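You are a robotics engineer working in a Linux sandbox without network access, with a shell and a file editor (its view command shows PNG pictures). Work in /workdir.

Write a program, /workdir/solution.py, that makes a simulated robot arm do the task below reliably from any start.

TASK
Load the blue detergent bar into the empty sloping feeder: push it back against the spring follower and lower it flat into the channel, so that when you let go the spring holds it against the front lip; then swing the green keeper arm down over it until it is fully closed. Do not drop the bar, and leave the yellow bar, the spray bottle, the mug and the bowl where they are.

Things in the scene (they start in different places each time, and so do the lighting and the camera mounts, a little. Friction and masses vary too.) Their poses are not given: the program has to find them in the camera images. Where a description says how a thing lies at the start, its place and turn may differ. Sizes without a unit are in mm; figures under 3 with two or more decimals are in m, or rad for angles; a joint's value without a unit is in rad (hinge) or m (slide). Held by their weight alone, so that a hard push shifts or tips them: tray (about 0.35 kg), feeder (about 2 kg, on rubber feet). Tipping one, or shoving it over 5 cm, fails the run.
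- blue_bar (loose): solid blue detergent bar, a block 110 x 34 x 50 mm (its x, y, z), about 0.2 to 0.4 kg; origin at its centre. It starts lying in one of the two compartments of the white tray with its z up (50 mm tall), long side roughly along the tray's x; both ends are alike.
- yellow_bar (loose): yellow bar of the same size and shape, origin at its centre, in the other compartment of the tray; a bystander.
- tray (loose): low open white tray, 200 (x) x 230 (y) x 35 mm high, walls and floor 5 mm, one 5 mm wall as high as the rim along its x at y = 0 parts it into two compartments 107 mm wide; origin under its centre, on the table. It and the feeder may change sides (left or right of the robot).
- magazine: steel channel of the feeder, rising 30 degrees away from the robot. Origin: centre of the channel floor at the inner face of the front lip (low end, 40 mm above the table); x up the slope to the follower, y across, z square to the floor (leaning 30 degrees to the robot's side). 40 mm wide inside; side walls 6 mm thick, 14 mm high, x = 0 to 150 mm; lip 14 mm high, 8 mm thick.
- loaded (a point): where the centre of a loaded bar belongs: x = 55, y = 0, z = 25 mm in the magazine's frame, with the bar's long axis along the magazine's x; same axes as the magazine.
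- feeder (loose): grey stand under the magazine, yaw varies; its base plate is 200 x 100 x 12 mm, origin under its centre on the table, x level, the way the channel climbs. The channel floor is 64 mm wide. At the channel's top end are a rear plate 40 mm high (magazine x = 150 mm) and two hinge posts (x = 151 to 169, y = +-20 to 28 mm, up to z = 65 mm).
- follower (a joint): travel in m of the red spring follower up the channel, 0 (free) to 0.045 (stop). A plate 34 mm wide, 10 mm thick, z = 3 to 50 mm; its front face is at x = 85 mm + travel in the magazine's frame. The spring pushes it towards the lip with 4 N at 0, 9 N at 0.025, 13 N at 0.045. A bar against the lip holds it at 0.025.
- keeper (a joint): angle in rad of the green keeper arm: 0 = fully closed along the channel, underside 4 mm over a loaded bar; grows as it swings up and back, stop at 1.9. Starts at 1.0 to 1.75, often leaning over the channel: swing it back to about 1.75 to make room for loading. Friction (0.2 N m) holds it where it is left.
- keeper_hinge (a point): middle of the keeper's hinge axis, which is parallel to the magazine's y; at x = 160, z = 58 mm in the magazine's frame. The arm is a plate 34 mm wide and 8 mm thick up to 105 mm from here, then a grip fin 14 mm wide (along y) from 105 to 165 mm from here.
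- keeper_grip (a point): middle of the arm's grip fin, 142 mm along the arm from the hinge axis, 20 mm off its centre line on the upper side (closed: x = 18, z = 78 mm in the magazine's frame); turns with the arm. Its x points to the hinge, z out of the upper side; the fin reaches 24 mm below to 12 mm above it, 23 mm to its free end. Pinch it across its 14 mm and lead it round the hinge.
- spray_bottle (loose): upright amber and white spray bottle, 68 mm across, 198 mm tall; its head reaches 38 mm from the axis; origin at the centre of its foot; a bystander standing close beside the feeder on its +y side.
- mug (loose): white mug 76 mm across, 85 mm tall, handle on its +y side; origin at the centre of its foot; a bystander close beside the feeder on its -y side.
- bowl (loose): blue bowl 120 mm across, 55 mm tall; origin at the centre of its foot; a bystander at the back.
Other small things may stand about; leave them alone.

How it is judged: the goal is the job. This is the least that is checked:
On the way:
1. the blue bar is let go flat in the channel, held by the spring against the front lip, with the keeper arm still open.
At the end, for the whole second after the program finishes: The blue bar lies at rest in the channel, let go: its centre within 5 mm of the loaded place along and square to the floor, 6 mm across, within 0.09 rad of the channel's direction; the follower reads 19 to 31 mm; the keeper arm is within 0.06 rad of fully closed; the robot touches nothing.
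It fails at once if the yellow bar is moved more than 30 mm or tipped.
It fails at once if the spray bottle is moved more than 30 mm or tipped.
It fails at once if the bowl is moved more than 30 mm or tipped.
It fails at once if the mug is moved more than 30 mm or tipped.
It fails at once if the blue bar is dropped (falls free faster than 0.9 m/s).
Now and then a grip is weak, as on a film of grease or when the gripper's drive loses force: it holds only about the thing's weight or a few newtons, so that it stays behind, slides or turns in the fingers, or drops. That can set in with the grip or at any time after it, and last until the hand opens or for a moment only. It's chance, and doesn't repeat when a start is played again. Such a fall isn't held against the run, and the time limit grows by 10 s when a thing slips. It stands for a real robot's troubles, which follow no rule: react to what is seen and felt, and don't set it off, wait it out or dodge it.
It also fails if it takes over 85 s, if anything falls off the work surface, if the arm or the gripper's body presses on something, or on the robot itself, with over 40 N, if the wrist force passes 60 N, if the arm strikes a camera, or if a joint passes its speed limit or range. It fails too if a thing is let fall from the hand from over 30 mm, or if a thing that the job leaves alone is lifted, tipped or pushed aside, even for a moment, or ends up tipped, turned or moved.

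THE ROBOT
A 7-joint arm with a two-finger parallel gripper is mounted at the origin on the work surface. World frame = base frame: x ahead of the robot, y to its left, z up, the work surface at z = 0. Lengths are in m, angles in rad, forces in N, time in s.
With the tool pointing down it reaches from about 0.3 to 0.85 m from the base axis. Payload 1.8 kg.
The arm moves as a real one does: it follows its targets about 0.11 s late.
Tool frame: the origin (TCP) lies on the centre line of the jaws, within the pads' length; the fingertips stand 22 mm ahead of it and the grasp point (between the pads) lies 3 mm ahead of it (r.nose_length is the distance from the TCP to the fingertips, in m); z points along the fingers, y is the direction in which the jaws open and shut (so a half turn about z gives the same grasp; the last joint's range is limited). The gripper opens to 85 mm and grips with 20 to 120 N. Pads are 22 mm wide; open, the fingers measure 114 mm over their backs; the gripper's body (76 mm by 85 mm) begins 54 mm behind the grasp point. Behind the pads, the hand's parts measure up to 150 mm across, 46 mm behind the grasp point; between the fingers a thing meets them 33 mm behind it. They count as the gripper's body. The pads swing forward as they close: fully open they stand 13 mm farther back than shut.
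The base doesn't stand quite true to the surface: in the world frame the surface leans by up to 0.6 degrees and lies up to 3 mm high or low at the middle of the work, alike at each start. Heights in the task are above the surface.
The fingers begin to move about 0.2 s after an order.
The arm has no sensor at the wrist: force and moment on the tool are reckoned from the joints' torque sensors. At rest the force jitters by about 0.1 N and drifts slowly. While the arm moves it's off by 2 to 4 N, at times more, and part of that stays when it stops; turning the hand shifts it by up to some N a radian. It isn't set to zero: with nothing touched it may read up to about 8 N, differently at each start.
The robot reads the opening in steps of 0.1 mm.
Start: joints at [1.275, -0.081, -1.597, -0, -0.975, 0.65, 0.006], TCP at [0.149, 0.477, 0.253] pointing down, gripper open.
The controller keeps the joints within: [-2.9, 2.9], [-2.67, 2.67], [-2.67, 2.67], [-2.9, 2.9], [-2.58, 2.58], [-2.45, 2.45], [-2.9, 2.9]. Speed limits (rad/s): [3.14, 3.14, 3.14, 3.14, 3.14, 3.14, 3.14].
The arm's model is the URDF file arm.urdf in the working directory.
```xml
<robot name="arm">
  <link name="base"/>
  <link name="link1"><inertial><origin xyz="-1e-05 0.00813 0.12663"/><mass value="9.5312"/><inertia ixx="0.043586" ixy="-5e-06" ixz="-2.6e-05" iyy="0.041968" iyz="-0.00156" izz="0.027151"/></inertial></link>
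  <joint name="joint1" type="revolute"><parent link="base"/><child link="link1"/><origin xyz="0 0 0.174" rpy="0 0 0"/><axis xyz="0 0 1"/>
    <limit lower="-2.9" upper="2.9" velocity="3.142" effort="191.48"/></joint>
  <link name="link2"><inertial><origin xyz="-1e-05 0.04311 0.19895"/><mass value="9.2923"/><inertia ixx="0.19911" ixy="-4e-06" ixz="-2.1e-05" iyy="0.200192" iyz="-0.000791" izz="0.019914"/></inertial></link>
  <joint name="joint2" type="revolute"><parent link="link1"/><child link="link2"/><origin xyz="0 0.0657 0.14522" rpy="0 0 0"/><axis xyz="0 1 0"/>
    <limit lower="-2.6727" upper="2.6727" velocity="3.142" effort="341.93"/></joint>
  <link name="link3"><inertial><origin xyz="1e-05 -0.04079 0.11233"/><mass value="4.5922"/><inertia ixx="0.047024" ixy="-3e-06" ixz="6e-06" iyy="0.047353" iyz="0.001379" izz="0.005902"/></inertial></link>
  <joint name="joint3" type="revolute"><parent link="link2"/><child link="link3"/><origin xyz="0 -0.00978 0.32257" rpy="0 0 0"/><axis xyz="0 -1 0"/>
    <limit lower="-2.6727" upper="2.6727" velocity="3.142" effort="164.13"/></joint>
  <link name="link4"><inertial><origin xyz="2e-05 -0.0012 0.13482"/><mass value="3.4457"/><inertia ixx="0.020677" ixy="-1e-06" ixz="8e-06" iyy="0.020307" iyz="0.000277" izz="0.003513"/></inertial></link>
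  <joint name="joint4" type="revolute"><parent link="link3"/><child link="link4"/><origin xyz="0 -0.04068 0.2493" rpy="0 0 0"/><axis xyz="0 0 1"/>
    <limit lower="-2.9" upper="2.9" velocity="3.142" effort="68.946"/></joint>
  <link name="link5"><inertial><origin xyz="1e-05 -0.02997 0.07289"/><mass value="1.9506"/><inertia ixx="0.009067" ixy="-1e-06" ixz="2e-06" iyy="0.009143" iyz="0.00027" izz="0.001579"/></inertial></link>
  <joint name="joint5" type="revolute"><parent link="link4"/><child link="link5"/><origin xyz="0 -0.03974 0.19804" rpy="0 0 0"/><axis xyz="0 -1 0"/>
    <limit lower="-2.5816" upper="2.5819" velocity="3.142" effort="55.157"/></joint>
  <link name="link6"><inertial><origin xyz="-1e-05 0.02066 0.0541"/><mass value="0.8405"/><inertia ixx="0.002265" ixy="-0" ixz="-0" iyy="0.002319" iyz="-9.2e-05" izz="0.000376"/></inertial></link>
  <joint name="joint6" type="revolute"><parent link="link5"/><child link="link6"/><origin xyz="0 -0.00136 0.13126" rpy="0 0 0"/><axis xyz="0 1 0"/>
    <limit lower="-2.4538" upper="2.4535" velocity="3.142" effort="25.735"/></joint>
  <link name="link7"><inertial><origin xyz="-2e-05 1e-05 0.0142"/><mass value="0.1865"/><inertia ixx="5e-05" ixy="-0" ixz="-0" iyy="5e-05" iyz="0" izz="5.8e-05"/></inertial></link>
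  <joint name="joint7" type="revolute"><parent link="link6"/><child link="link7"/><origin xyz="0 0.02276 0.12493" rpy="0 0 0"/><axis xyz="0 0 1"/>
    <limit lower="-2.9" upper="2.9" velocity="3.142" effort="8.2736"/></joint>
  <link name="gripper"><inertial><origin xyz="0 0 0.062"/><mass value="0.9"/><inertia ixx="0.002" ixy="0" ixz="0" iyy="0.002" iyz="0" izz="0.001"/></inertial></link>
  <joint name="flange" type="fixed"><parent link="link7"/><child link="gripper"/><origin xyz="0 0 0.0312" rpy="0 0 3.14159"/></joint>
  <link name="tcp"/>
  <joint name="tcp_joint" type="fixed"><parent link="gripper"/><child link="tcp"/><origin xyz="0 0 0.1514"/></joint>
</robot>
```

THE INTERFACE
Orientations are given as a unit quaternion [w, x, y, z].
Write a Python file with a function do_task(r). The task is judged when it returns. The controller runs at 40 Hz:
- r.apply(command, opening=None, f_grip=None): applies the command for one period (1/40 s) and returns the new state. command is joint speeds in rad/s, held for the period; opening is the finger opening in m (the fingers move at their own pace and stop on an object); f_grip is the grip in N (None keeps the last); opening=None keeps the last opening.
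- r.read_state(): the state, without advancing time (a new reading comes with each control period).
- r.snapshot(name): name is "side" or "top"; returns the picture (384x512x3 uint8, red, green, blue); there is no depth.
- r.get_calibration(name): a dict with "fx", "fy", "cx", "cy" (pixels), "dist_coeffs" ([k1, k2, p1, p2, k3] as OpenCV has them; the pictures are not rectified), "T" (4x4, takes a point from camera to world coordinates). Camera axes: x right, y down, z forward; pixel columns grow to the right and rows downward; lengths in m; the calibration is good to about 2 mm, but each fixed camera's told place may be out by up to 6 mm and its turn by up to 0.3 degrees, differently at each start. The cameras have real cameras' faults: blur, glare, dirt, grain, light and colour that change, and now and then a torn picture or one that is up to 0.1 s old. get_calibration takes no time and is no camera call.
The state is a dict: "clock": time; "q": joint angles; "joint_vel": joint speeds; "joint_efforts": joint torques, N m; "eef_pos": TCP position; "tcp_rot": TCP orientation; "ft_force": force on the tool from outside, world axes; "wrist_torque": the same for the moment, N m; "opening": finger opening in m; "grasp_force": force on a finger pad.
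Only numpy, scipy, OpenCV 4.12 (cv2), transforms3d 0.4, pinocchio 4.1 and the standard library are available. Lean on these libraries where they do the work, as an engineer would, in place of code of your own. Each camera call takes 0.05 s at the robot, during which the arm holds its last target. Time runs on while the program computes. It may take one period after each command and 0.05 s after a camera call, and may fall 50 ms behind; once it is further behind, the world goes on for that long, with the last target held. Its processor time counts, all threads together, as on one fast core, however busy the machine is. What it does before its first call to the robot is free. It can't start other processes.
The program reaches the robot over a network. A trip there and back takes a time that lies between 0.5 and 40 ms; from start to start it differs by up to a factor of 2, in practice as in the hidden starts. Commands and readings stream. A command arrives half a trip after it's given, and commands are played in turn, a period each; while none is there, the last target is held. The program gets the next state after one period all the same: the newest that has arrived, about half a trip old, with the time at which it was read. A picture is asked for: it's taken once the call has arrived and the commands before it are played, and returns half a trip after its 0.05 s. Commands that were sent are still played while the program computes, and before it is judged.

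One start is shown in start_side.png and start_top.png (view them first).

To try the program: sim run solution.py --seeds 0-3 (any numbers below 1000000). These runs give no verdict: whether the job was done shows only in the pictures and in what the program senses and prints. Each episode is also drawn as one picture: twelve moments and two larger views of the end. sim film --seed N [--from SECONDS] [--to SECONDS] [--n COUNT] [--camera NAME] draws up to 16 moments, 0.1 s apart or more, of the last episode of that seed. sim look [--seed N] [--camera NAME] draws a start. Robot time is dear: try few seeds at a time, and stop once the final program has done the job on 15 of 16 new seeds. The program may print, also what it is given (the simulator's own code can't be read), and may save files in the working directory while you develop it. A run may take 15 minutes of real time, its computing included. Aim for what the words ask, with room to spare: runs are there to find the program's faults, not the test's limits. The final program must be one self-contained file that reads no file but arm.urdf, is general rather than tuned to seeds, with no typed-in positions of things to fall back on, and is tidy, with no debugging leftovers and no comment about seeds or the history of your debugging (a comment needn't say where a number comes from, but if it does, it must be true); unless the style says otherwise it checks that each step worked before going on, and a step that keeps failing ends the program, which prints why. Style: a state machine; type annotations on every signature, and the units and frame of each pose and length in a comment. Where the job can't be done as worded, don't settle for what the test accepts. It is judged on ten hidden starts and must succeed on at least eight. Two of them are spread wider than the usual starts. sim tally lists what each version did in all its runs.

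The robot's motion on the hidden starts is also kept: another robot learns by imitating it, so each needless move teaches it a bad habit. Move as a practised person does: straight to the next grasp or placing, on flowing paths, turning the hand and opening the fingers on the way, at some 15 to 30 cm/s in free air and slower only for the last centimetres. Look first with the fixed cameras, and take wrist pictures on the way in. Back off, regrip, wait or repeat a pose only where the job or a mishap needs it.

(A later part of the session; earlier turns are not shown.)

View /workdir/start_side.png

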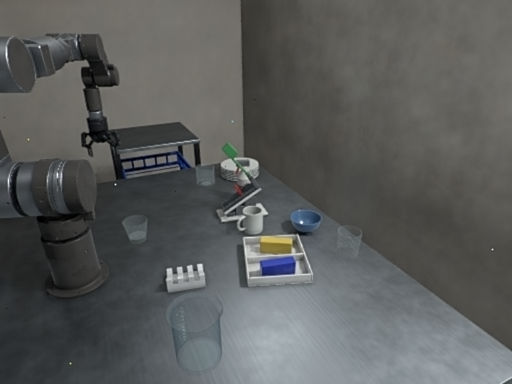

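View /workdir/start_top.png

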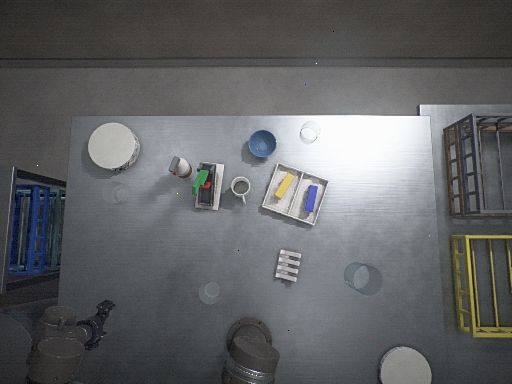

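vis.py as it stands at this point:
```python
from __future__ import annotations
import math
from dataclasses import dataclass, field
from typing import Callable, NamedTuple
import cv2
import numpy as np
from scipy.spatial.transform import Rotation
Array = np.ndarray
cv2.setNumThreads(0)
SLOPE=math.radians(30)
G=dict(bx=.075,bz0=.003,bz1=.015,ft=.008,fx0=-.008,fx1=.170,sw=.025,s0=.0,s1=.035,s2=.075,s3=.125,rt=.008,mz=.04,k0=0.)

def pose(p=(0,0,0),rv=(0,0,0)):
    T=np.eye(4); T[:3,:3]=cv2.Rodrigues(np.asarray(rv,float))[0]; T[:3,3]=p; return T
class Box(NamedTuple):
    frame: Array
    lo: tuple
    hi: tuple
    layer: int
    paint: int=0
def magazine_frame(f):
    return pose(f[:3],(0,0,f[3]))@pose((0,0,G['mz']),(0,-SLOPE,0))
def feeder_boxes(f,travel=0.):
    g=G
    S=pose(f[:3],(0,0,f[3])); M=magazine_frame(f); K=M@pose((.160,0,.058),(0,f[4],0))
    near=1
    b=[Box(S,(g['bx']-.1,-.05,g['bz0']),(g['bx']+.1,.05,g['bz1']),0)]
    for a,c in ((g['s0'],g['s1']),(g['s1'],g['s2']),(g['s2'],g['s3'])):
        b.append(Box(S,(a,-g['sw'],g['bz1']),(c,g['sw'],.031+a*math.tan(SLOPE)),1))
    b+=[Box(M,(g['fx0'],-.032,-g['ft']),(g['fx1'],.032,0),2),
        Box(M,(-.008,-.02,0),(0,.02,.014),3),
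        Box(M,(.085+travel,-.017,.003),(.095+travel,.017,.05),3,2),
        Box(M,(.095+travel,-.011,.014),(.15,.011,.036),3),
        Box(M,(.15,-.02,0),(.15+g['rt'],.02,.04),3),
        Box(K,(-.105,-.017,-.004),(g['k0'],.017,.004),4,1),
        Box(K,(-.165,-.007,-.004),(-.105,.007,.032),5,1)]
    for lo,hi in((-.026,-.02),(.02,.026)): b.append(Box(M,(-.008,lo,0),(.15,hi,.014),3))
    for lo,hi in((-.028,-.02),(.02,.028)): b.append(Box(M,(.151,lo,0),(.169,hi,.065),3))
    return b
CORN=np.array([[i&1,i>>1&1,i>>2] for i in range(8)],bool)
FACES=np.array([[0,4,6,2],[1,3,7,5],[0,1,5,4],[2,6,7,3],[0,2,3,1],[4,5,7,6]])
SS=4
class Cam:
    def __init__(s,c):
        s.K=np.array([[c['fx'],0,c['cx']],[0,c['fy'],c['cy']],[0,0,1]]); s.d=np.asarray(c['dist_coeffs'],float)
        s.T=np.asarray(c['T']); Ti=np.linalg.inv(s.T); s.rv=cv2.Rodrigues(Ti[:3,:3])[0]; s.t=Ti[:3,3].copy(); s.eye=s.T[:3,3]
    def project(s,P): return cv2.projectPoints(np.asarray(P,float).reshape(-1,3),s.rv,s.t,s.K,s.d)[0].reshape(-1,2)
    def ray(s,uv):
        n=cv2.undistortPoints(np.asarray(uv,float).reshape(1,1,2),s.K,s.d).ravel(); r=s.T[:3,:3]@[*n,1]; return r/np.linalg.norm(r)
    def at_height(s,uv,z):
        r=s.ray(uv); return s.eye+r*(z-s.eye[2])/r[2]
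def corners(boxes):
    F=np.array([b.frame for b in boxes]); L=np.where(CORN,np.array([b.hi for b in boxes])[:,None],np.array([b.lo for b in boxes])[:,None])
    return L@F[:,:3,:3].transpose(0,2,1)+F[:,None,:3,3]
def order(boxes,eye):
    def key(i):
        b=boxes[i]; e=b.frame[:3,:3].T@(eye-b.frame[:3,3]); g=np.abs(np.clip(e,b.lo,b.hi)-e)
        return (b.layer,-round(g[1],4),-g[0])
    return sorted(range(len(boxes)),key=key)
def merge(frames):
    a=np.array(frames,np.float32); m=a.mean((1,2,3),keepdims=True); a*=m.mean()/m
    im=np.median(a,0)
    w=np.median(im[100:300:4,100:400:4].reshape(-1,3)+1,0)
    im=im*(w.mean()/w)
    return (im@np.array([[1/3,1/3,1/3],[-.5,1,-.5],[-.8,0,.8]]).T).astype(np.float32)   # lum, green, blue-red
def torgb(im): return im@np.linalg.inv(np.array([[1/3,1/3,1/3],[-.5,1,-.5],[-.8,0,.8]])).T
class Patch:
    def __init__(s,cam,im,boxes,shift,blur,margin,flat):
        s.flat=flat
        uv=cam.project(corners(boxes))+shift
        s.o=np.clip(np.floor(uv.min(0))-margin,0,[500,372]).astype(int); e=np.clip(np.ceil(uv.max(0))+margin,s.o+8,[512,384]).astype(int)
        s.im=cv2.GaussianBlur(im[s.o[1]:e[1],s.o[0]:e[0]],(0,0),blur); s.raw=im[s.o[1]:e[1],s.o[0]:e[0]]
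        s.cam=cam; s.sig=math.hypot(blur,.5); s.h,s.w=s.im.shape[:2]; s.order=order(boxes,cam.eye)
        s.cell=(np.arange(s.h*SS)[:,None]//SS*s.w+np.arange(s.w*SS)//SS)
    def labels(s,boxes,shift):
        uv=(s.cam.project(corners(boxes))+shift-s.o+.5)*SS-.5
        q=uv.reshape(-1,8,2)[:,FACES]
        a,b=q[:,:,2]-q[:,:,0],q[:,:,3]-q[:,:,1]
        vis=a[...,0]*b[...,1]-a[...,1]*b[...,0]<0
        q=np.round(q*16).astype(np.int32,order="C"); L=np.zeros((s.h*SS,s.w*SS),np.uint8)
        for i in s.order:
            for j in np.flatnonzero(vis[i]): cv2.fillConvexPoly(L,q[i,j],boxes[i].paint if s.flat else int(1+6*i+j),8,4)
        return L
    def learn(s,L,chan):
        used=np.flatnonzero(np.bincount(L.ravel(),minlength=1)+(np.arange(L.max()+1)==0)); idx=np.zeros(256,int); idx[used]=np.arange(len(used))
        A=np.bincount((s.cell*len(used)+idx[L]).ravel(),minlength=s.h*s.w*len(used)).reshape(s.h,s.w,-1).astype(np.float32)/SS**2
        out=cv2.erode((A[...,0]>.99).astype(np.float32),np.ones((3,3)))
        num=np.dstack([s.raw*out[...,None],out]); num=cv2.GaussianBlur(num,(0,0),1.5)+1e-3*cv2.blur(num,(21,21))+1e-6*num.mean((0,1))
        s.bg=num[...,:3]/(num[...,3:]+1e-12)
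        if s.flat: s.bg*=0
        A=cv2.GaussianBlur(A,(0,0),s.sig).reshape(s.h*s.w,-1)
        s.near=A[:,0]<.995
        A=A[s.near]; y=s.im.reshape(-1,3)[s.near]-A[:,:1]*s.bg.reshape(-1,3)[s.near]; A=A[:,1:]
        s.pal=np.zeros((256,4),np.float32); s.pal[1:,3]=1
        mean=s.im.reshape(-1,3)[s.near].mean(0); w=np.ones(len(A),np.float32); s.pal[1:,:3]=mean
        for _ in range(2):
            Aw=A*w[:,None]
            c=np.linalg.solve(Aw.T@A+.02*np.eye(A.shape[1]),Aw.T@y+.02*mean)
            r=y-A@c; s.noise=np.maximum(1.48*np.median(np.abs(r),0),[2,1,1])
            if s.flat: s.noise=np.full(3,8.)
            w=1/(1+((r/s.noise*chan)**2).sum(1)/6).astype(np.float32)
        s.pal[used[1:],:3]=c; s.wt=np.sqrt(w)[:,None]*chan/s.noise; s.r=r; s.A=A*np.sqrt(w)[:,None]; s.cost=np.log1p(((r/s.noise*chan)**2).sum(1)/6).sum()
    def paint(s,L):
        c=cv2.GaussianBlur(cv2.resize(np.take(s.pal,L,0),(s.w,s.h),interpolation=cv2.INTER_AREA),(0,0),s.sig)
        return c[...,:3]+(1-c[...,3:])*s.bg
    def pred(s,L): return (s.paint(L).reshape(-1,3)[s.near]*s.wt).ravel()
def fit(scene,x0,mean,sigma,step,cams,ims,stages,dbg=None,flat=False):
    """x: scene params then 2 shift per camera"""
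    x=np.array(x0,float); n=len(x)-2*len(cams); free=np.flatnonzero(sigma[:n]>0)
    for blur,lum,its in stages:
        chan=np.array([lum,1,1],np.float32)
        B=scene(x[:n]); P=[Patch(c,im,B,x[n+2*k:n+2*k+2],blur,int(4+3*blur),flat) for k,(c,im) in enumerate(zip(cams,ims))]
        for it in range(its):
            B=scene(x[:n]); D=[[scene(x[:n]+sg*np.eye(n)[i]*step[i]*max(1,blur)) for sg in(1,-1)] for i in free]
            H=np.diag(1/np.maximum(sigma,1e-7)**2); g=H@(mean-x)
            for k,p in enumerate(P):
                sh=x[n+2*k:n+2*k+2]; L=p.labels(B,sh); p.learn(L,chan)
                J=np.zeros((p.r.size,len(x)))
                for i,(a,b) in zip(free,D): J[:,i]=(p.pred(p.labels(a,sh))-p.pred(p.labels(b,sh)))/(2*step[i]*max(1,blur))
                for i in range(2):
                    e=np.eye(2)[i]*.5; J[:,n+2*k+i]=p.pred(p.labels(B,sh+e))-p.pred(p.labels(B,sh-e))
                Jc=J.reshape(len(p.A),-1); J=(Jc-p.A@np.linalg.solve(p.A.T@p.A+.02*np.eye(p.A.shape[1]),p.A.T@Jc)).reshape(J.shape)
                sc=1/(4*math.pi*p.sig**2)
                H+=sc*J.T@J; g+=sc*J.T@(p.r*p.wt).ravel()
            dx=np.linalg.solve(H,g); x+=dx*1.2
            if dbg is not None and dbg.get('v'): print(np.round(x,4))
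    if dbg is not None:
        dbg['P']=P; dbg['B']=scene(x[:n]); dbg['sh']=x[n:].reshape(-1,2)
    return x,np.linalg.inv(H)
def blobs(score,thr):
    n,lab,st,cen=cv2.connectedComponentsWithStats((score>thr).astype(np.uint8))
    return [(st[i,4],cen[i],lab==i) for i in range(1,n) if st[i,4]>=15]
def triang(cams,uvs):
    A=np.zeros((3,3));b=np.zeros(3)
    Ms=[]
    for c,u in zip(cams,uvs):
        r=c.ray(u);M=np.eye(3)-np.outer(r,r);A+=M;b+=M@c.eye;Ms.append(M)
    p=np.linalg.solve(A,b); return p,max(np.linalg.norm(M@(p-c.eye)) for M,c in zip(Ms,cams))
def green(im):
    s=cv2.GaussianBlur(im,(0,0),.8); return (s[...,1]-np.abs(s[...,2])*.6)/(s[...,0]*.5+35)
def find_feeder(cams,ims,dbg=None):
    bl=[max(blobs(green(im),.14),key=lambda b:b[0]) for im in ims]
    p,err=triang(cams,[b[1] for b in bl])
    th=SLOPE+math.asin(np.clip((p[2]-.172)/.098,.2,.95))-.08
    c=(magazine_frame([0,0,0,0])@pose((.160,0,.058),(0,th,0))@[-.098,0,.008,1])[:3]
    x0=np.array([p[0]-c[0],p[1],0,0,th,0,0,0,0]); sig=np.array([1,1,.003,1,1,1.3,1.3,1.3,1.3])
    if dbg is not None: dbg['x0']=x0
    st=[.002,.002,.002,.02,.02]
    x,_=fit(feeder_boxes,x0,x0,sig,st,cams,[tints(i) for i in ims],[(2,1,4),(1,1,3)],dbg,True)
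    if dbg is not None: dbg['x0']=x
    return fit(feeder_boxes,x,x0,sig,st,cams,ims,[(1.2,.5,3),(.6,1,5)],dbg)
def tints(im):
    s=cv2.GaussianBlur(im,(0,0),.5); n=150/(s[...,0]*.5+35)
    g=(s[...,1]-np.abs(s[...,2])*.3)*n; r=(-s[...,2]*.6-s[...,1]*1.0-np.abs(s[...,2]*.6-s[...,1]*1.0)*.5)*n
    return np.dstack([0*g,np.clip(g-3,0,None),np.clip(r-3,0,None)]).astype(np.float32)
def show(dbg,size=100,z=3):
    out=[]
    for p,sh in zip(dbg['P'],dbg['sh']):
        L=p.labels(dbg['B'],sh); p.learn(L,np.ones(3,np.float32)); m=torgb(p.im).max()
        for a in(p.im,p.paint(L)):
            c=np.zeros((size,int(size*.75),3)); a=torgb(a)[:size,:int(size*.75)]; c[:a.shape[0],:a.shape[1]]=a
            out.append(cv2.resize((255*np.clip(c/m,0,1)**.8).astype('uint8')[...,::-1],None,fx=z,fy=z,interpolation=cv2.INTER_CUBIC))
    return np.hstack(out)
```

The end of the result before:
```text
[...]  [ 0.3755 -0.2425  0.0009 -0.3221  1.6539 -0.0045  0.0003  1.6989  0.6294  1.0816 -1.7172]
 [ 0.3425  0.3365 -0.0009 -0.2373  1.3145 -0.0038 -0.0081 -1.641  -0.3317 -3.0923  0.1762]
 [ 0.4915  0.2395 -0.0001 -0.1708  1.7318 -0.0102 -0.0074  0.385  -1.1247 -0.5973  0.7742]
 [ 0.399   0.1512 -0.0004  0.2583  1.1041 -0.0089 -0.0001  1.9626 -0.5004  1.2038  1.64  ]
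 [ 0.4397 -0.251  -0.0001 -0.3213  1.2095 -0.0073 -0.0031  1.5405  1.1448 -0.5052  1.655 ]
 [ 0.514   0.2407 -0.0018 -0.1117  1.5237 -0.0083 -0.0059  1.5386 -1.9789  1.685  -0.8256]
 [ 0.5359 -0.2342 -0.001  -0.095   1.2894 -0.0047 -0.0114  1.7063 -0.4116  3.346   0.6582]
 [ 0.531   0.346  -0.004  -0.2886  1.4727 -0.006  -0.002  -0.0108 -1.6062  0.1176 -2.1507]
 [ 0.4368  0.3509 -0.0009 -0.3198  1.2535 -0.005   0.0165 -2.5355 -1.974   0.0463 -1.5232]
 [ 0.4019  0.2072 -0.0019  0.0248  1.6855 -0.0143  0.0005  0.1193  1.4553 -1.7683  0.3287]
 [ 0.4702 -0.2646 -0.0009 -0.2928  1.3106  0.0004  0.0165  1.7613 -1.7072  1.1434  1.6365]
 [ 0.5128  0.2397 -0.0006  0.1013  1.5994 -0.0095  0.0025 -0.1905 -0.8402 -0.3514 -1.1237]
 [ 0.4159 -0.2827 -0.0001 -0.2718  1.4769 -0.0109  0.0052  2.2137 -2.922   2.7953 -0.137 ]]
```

```bash
cd /workdir; python -c "
import pickle
from vis import *
rows=[]
for n,w,h,dy in(('top',36,30,0),('side',42,40,-18)):
  ims=[]
  for s in range(12):
    d=pickle.load(open(f'data/s{s:03d}.pkl','rb')); c=Cam(d['cal'][n]); u,v=c.project([0,0,0])[0].round().astype(int); v+=dy
    im=torgb(merge(d['im'][n]))[v-h:v+h,u-w:u+w,::-1]; im=(255*np.clip(im/im.max(),0,1)**.7).astype('uint8')
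    ims.append(cv2.resize(im,(324,int(324*h/w)),interpolation=cv2.INTER_CUBIC))
  rows+=[np.hstack(ims[:6]),np.hstack(ims[6:])]
cv2.imwrite('/tmp/a.png',np.vstack(rows))
"
```

View /tmp/a.png

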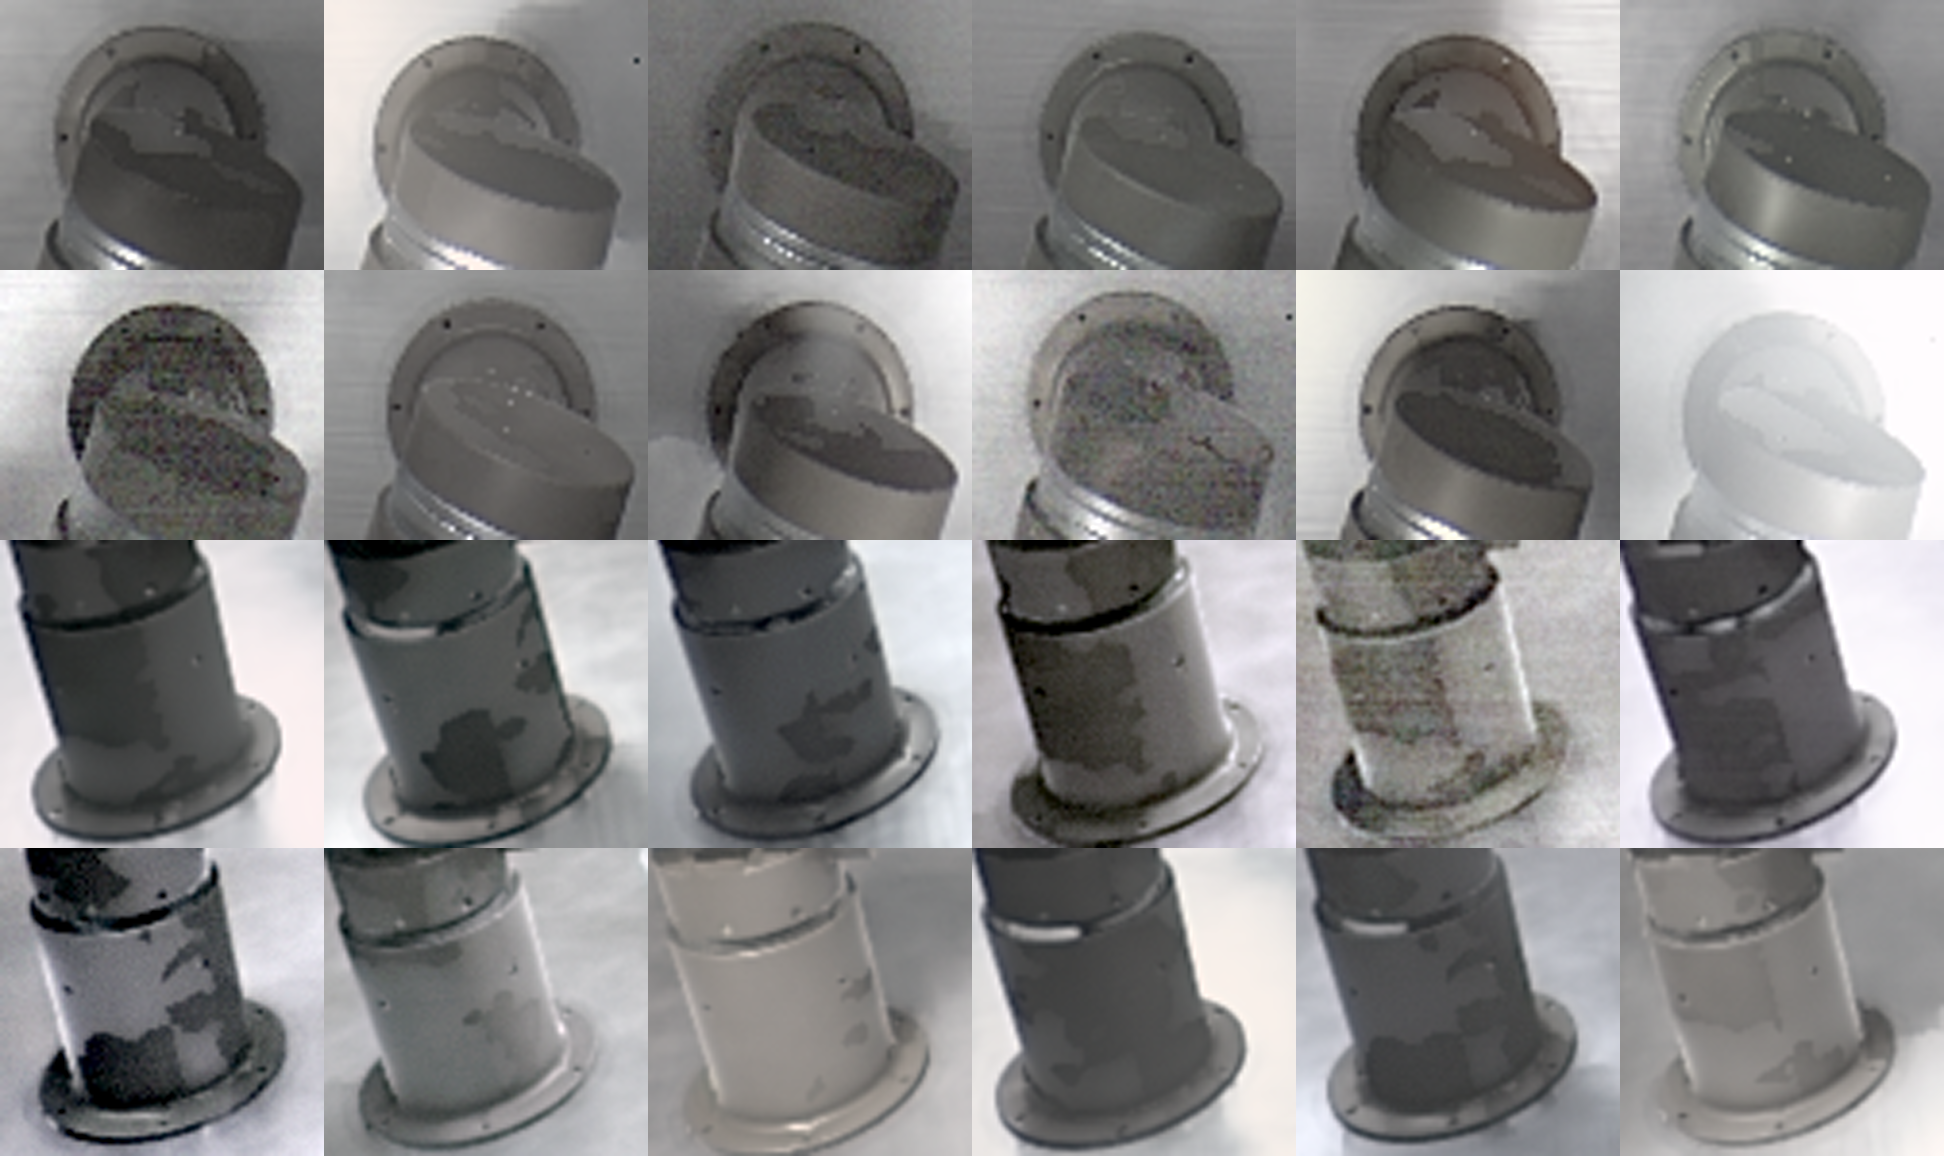

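```bash
cd /workdir; sed -i "s/^G=dict.*/G=dict(bx=.075,bz0=.003,bz1=.011,ft=.011,fx0=-.009,fx1=.168,sw=.035,s0=-.006,s1=.039,s2=.083,s3=.128,rt=.009,mz=.04,k0=-.006)/; s/S=pose(f\[:3\],(0,0,f\[3\]));/S=LEAN@pose(f[:3],(0,0,f[3]));/; s/return pose(f\[:3\],(0,0,f\[3\]))@/return LEAN@pose(f[:3],(0,0,f[3]))@/; s/^class Box/LEAN=pose(rv=(-.008,0,0))\nclass Box/" vis.py
cat > t3.py <<'E'
import pickle
from vis import *
np.set_printoptions(suppress=True,linewidth=220)
def flange(c,im,R,z,arc):
    a=np.linspace(*arc,60); P=np.c_[R*np.cos(a),R*np.sin(a),0*a+z]; uv=c.project(P); t=np.gradient(uv,axis=0); n=t[:,::-1]*[1,-1]; n/=np.linalg.norm(n,axis=1,keepdims=True)
    g=np.arange(-5,5.01,.2); S=np.stack(np.meshgrid(g,g),-1).reshape(-1,1,2)
    lum=cv2.GaussianBlur(im[...,0],(0,0),.6)
    d=cv2.remap(lum,(uv+S+.6*n).astype(np.float32),None,cv2.INTER_CUBIC)-cv2.remap(lum,(uv+S-.6*n).astype(np.float32),None,cv2.INTER_CUBIC)
    d=np.abs(cv2.blur(d,(5,1))); sc=(d/(d.max(0)+3)).mean(1); return S[sc.argmax(),0],sc.max()
D=[]
for s in range(24):
    d=pickle.load(open(f'data/s{s:03d}.pkl','rb')); D.append(([Cam(d['cal'][n]) for n in('top','side')],[merge(d['im'][n]) for n in('top','side')]))
arcs=[(-1.45,1.75),(-3.5,0.2)]
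for k in range(2):
  for R in np.arange(.092,.104,.001):
    o=[flange(c[k],i[k],R,.003,arcs[k]) for c,i in D]; print(k,round(R,3),np.round(np.mean([a[1] for a in o]),3),np.round(np.mean([a[0] for a in o],0),2),np.round(np.std([a[0] for a in o],0),2))
E
OMP_NUM_THREADS=1 python t3.py
```

```text
0 0.092 0.797 [-0.4 -0.5] [0.96 1.05]
0 0.093 0.803 [-0.36 -0.17] [0.98 1.06]
0 0.094 0.794 [-0.32  0.13] [0.96 1.04]
0 0.095 0.772 [-0.28  0.42] [0.95 1.07]
0 0.096 0.74 [-0.2   0.73] [0.97 1.03]
0 0.097 0.702 [-0.16  1.02] [0.96 1.07]
0 0.098 0.662 [-0.12  1.32] [1.01 1.06]
0 0.099 0.625 [-0.05  1.58] [1.03 1.06]
0 0.1 0.592 [0.02 1.8 ] [1.04 1.02]
0 0.101 0.567 [0.24 1.99] [1.3  0.99]
0 0.102 0.547 [0.23 2.2 ] [1.38 1.01]
0 0.103 0.529 [0.37 2.4 ] [1.56 1.  ]
1 0.092 0.701 [-0.33  0.65] [1.21 1.18]
1 0.093 0.714 [-0.4   0.37] [1.21 1.21]
1 0.094 0.706 [-0.4   0.11] [1.21 1.22]
1 0.095 0.679 [-0.38 -0.13] [1.22 1.23]
1 0.096 0.644 [-0.17 -0.42] [1.33 1.25]
1 0.097 0.607 [-0.02 -0.68] [1.41 1.3 ]
1 0.098 0.577 [ 0.35 -0.94] [1.63 1.34]
1 0.099 0.554 [ 0.64 -1.17] [1.81 1.35]
1 0.1 0.537 [ 0.88 -1.33] [2.   1.41]
1 0.101 0.521 [ 1.16 -1.54] [2.22 1.44]
1 0.102 0.507 [ 1.39 -1.77] [2.37 1.47]
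1 0.103 0.491 [ 1.58 -1.92] [2.62 1.54]
```

```bash
cd /workdir; sed -i '/^for k in range(2):/,$d' t3.py; cat >> t3.py <<'E'
out=[]
for s,(cams,ims) in enumerate(D):
    sh=np.concatenate([flange(cams[k],ims[k],.093,.004,arcs[k])[0] for k in range(2)])
    x,_=find_feeder(cams,ims); p=(magazine_frame(x)@[.1,0,.05,1])[:3]
    row=[]
    for use in(0,1):
        uv=[c.project(p)[0]+x[5+2*k:7+2*k]-use*sh[2*k:2*k+2] for k,c in enumerate(cams)]
        a,b=[c.at_height(u,p[2]-x[2]) for c,u in zip(cams,uv)]; row+=list((a-b)[:2]*1000)
    # bottle: amber band
    M=LEAN@pose(x[:3],(0,0,x[3]))
    out.append(row); print(s,np.round(sh,1),np.round(row,1),np.round(x[:5],3))
out=np.array(out); print(out.mean(0),out.std(0))
E
OMP_NUM_THREADS=1 python t3.py
cat > t4.py <<'E'
exec(open('t3.py').read().split('out=[]')[0])
T=[]
for s,(cams,ims) in enumerate(D):
    x,_=find_feeder(cams,ims); M=LEAN@pose(x[:3],(0,0,x[3]))
    X,Y=np.meshgrid(np.arange(.2,-.1,-.001),np.arange(.2,-.04,-.001),indexing='ij')
    P=np.stack([X,Y,0*X+.15,0*X+1],-1)@M.T
    uv=(cams[0].project(P[...,:3])+x[5:7]).reshape(*X.shape,2).astype(np.float32)
    a=cv2.remap(torgb(ims[0]).astype('f'),uv,None,cv2.INTER_CUBIC); a=np.ascontiguousarray((255*np.clip(a/a.max(),0,1)**.8).astype('uint8')[...,::-1])
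    for y in(0,50,70,100): cv2.line(a,(200-y,0),(200-y,300),(0,0,255),1)
    cv2.line(a,(0,200),(240,200),(255,0,0),1); cv2.putText(a,str(s),(5,20),0,.7,(0,255,255),2);T.append(a)
cv2.imwrite('/tmp/a.png',np.vstack([np.hstack(T[i:i+8]) for i in(0,8,16)]))
E
OMP_NUM_THREADS=1 python t4.py
```

View /tmp/a.png

```text
0 [-0.8 -1.4 -0.6  0.4] [ 6.9  3.4 -1.2 -1. ] [ 0.485 -0.133  0.002 -0.339  1.526]
1 [-2.2  1.   1.   1.6] [-1.8 18.2 -0.3 -7.5] [ 0.542  0.236 -0.002  0.312  1.122]
2 [-0.6 -2.2  1.8 -0.6] [ 1.  -6.7 -1.4 -8.4] [ 0.444 -0.213  0.003 -0.281  1.089]
3 [ 1.  -0.2  2.2  1.2] [ 2.7  8.5  6.2 -2.9] [ 0.475  0.267 -0.003  0.058  1.016]
4 [-0.6  1.  -1.4 -0.8] [-0.8 -0.7  1.   1.8] [ 0.481 -0.286  0.003 -0.286  1.266]
5 [-0.8 -0.6 -1.   0. ] [  1.  -16.6  -5.  -17.6] [ 0.391  0.318 -0.011 -0.153  1.659]
6 [ 1.2  0.6  1.2 -0.2] [ -4.7 -11.6   1.8  -7.2] [ 0.493 -0.125 -0.004 -0.084  1.108]
7 [ 1.   0.  -1.4  0.8] [  3.5 -10.7  -4.  -11.7] [ 0.372  0.242 -0.006 -0.211  1.472]
8 [ 0.2 -0.2  0.4  2.6] [ 1.3  3.2 -3.6 -8.9] [ 0.436 -0.224  0.     0.207  1.459]
9 [-1.  -2.  -1.8  0.4] [16.4 -1.4  0.9 -6.3] [ 0.419  0.229 -0.001  0.204  1.703]
10 [-0.4 -0.2 -0.8 -1.8] [-1.6 -8.3 -1.2 -2.3] [ 0.432 -0.318 -0.002 -0.247  1.266]
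11 [ 0.2  2.2 -0.2 -0.2] [-7.7 -9.6  0.5 -8. ] [ 0.373 -0.247  0.001 -0.321  1.656]
12 [-1.4 -0.8 -2.4  1. ] [ 11.7  -5.9  -2.8 -16.5] [ 0.337  0.342 -0.008 -0.231  1.302]
13 [-0.8 -1.4 -1.4  0. ] [ 7.5  0.3 -3.2 -0.5] [ 0.493  0.238 -0.003 -0.165  1.722]
14 [-1.   0.2  0.   2.2] [  2.1   6.8  -2.8 -15.6] [ 0.398  0.15  -0.002  0.258  1.106]
15 [-0.6  0.2  0.2  0.8] [ 1.7  3.2  1.5 -2.8] [ 0.435 -0.253 -0.003 -0.319  1.205]
16 [ 1.2  0.4 -1.   0. ] [ -2.  -10.9  -4.1  -4.4] [ 0.525  0.235 -0.003 -0.115  1.506]
17 [-1.6  1.2 -1.   1.2] [-4.7  4.7 -6.  -6.1] [ 0.537 -0.243 -0.001 -0.092  1.273]
18 [-0.8 -0.4 -0.4 -1.2] [ -3.1 -23.8  -1.4 -13.7] [ 0.538  0.347 -0.008 -0.287  1.465]
19 [-0.8 -2.   0.4  0.6] [  2.1  -6.5  -5.7 -16.9] [ 0.442  0.353 -0.004 -0.326  1.271]
20 [1.4 0.4 0.8 2.6] [  2.5   1.4  -0.3 -18.7] [ 0.393  0.211 -0.003  0.024  1.698]
21 [-2.  -1.4 -0.2  2.2] [10.6  7.3 -0.4 -9.2] [ 0.475 -0.272 -0.005 -0.284  1.331]
22 [ 0.2  0.4 -0.6 -0.2] [ 0.8 -9.   0.7 -5.2] [ 0.515  0.239 -0.003  0.094  1.606]
23 [ 0.2 -0.4 -2.4  2.6] [ 5.6 -0.5 -7.6 -7.9] [ 0.421 -0.283  0.002 -0.275  1.485]
[ 2.13439307 -2.72107602 -1.59258517 -8.21955223] [5.43147215 9.02980809 2.98777138 5.69820408]
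Traceback (most recent call last):
  File "/workdir/t4.py", line 7, in <module>
    uv=(cams[0].project(P[...,:3])+x[5:7]).reshape(*X.shape,2).astype(np.float32)
        ~~~~~~~~~~~~~~~^^^^^^^^^^^
  File "/workdir/vis.py", line 48, in project
    def project(s,P): return cv2.projectPoints(np.asarray(P,float).reshape(-1,3),s.rv,s.t,s.K,s.d)[0].reshape(-1,2)
                             ~~~~~~~~~~~~~~~~~^^^^^^^^^^^^^^^^^^^^^^^^^^^^^^^^^^^^^^^^^^^^^^^^^^^^
cv2.error: OpenCV(4.12.0) /io/opencv/modules/calib3d/src/calibration_base.cpp:1490: error: (-215:Assertion failed) npoints >= 0 && (depth == CV_32F || depth == CV_64F) in function 'projectPoints'
```

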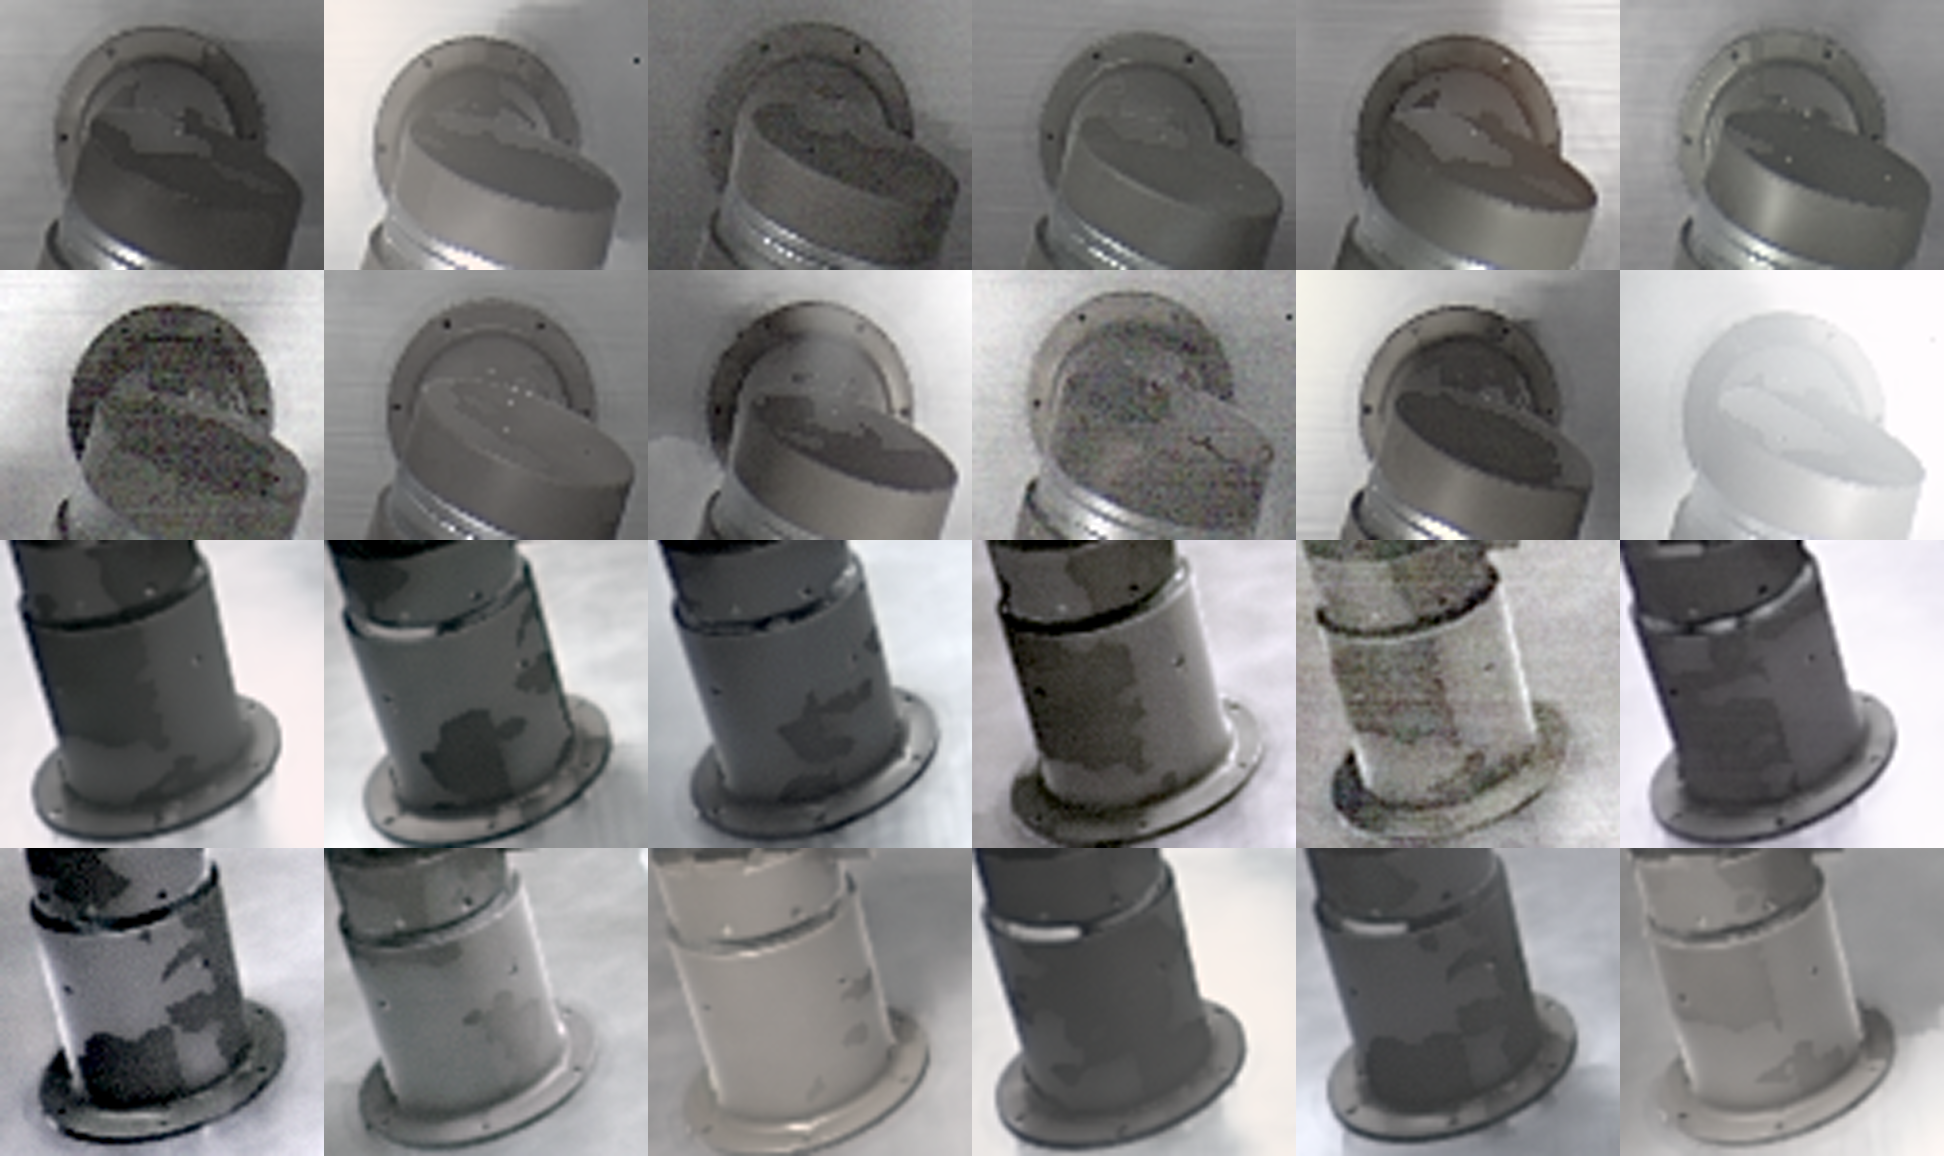

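```bash
cd /workdir; sed -i 's/cv2.projectPoints(np.asarray(P,float)/cv2.projectPoints(np.ascontiguousarray(P,float)/' vis.py; OMP_NUM_THREADS=1 python t4.py
```

View /tmp/a.png

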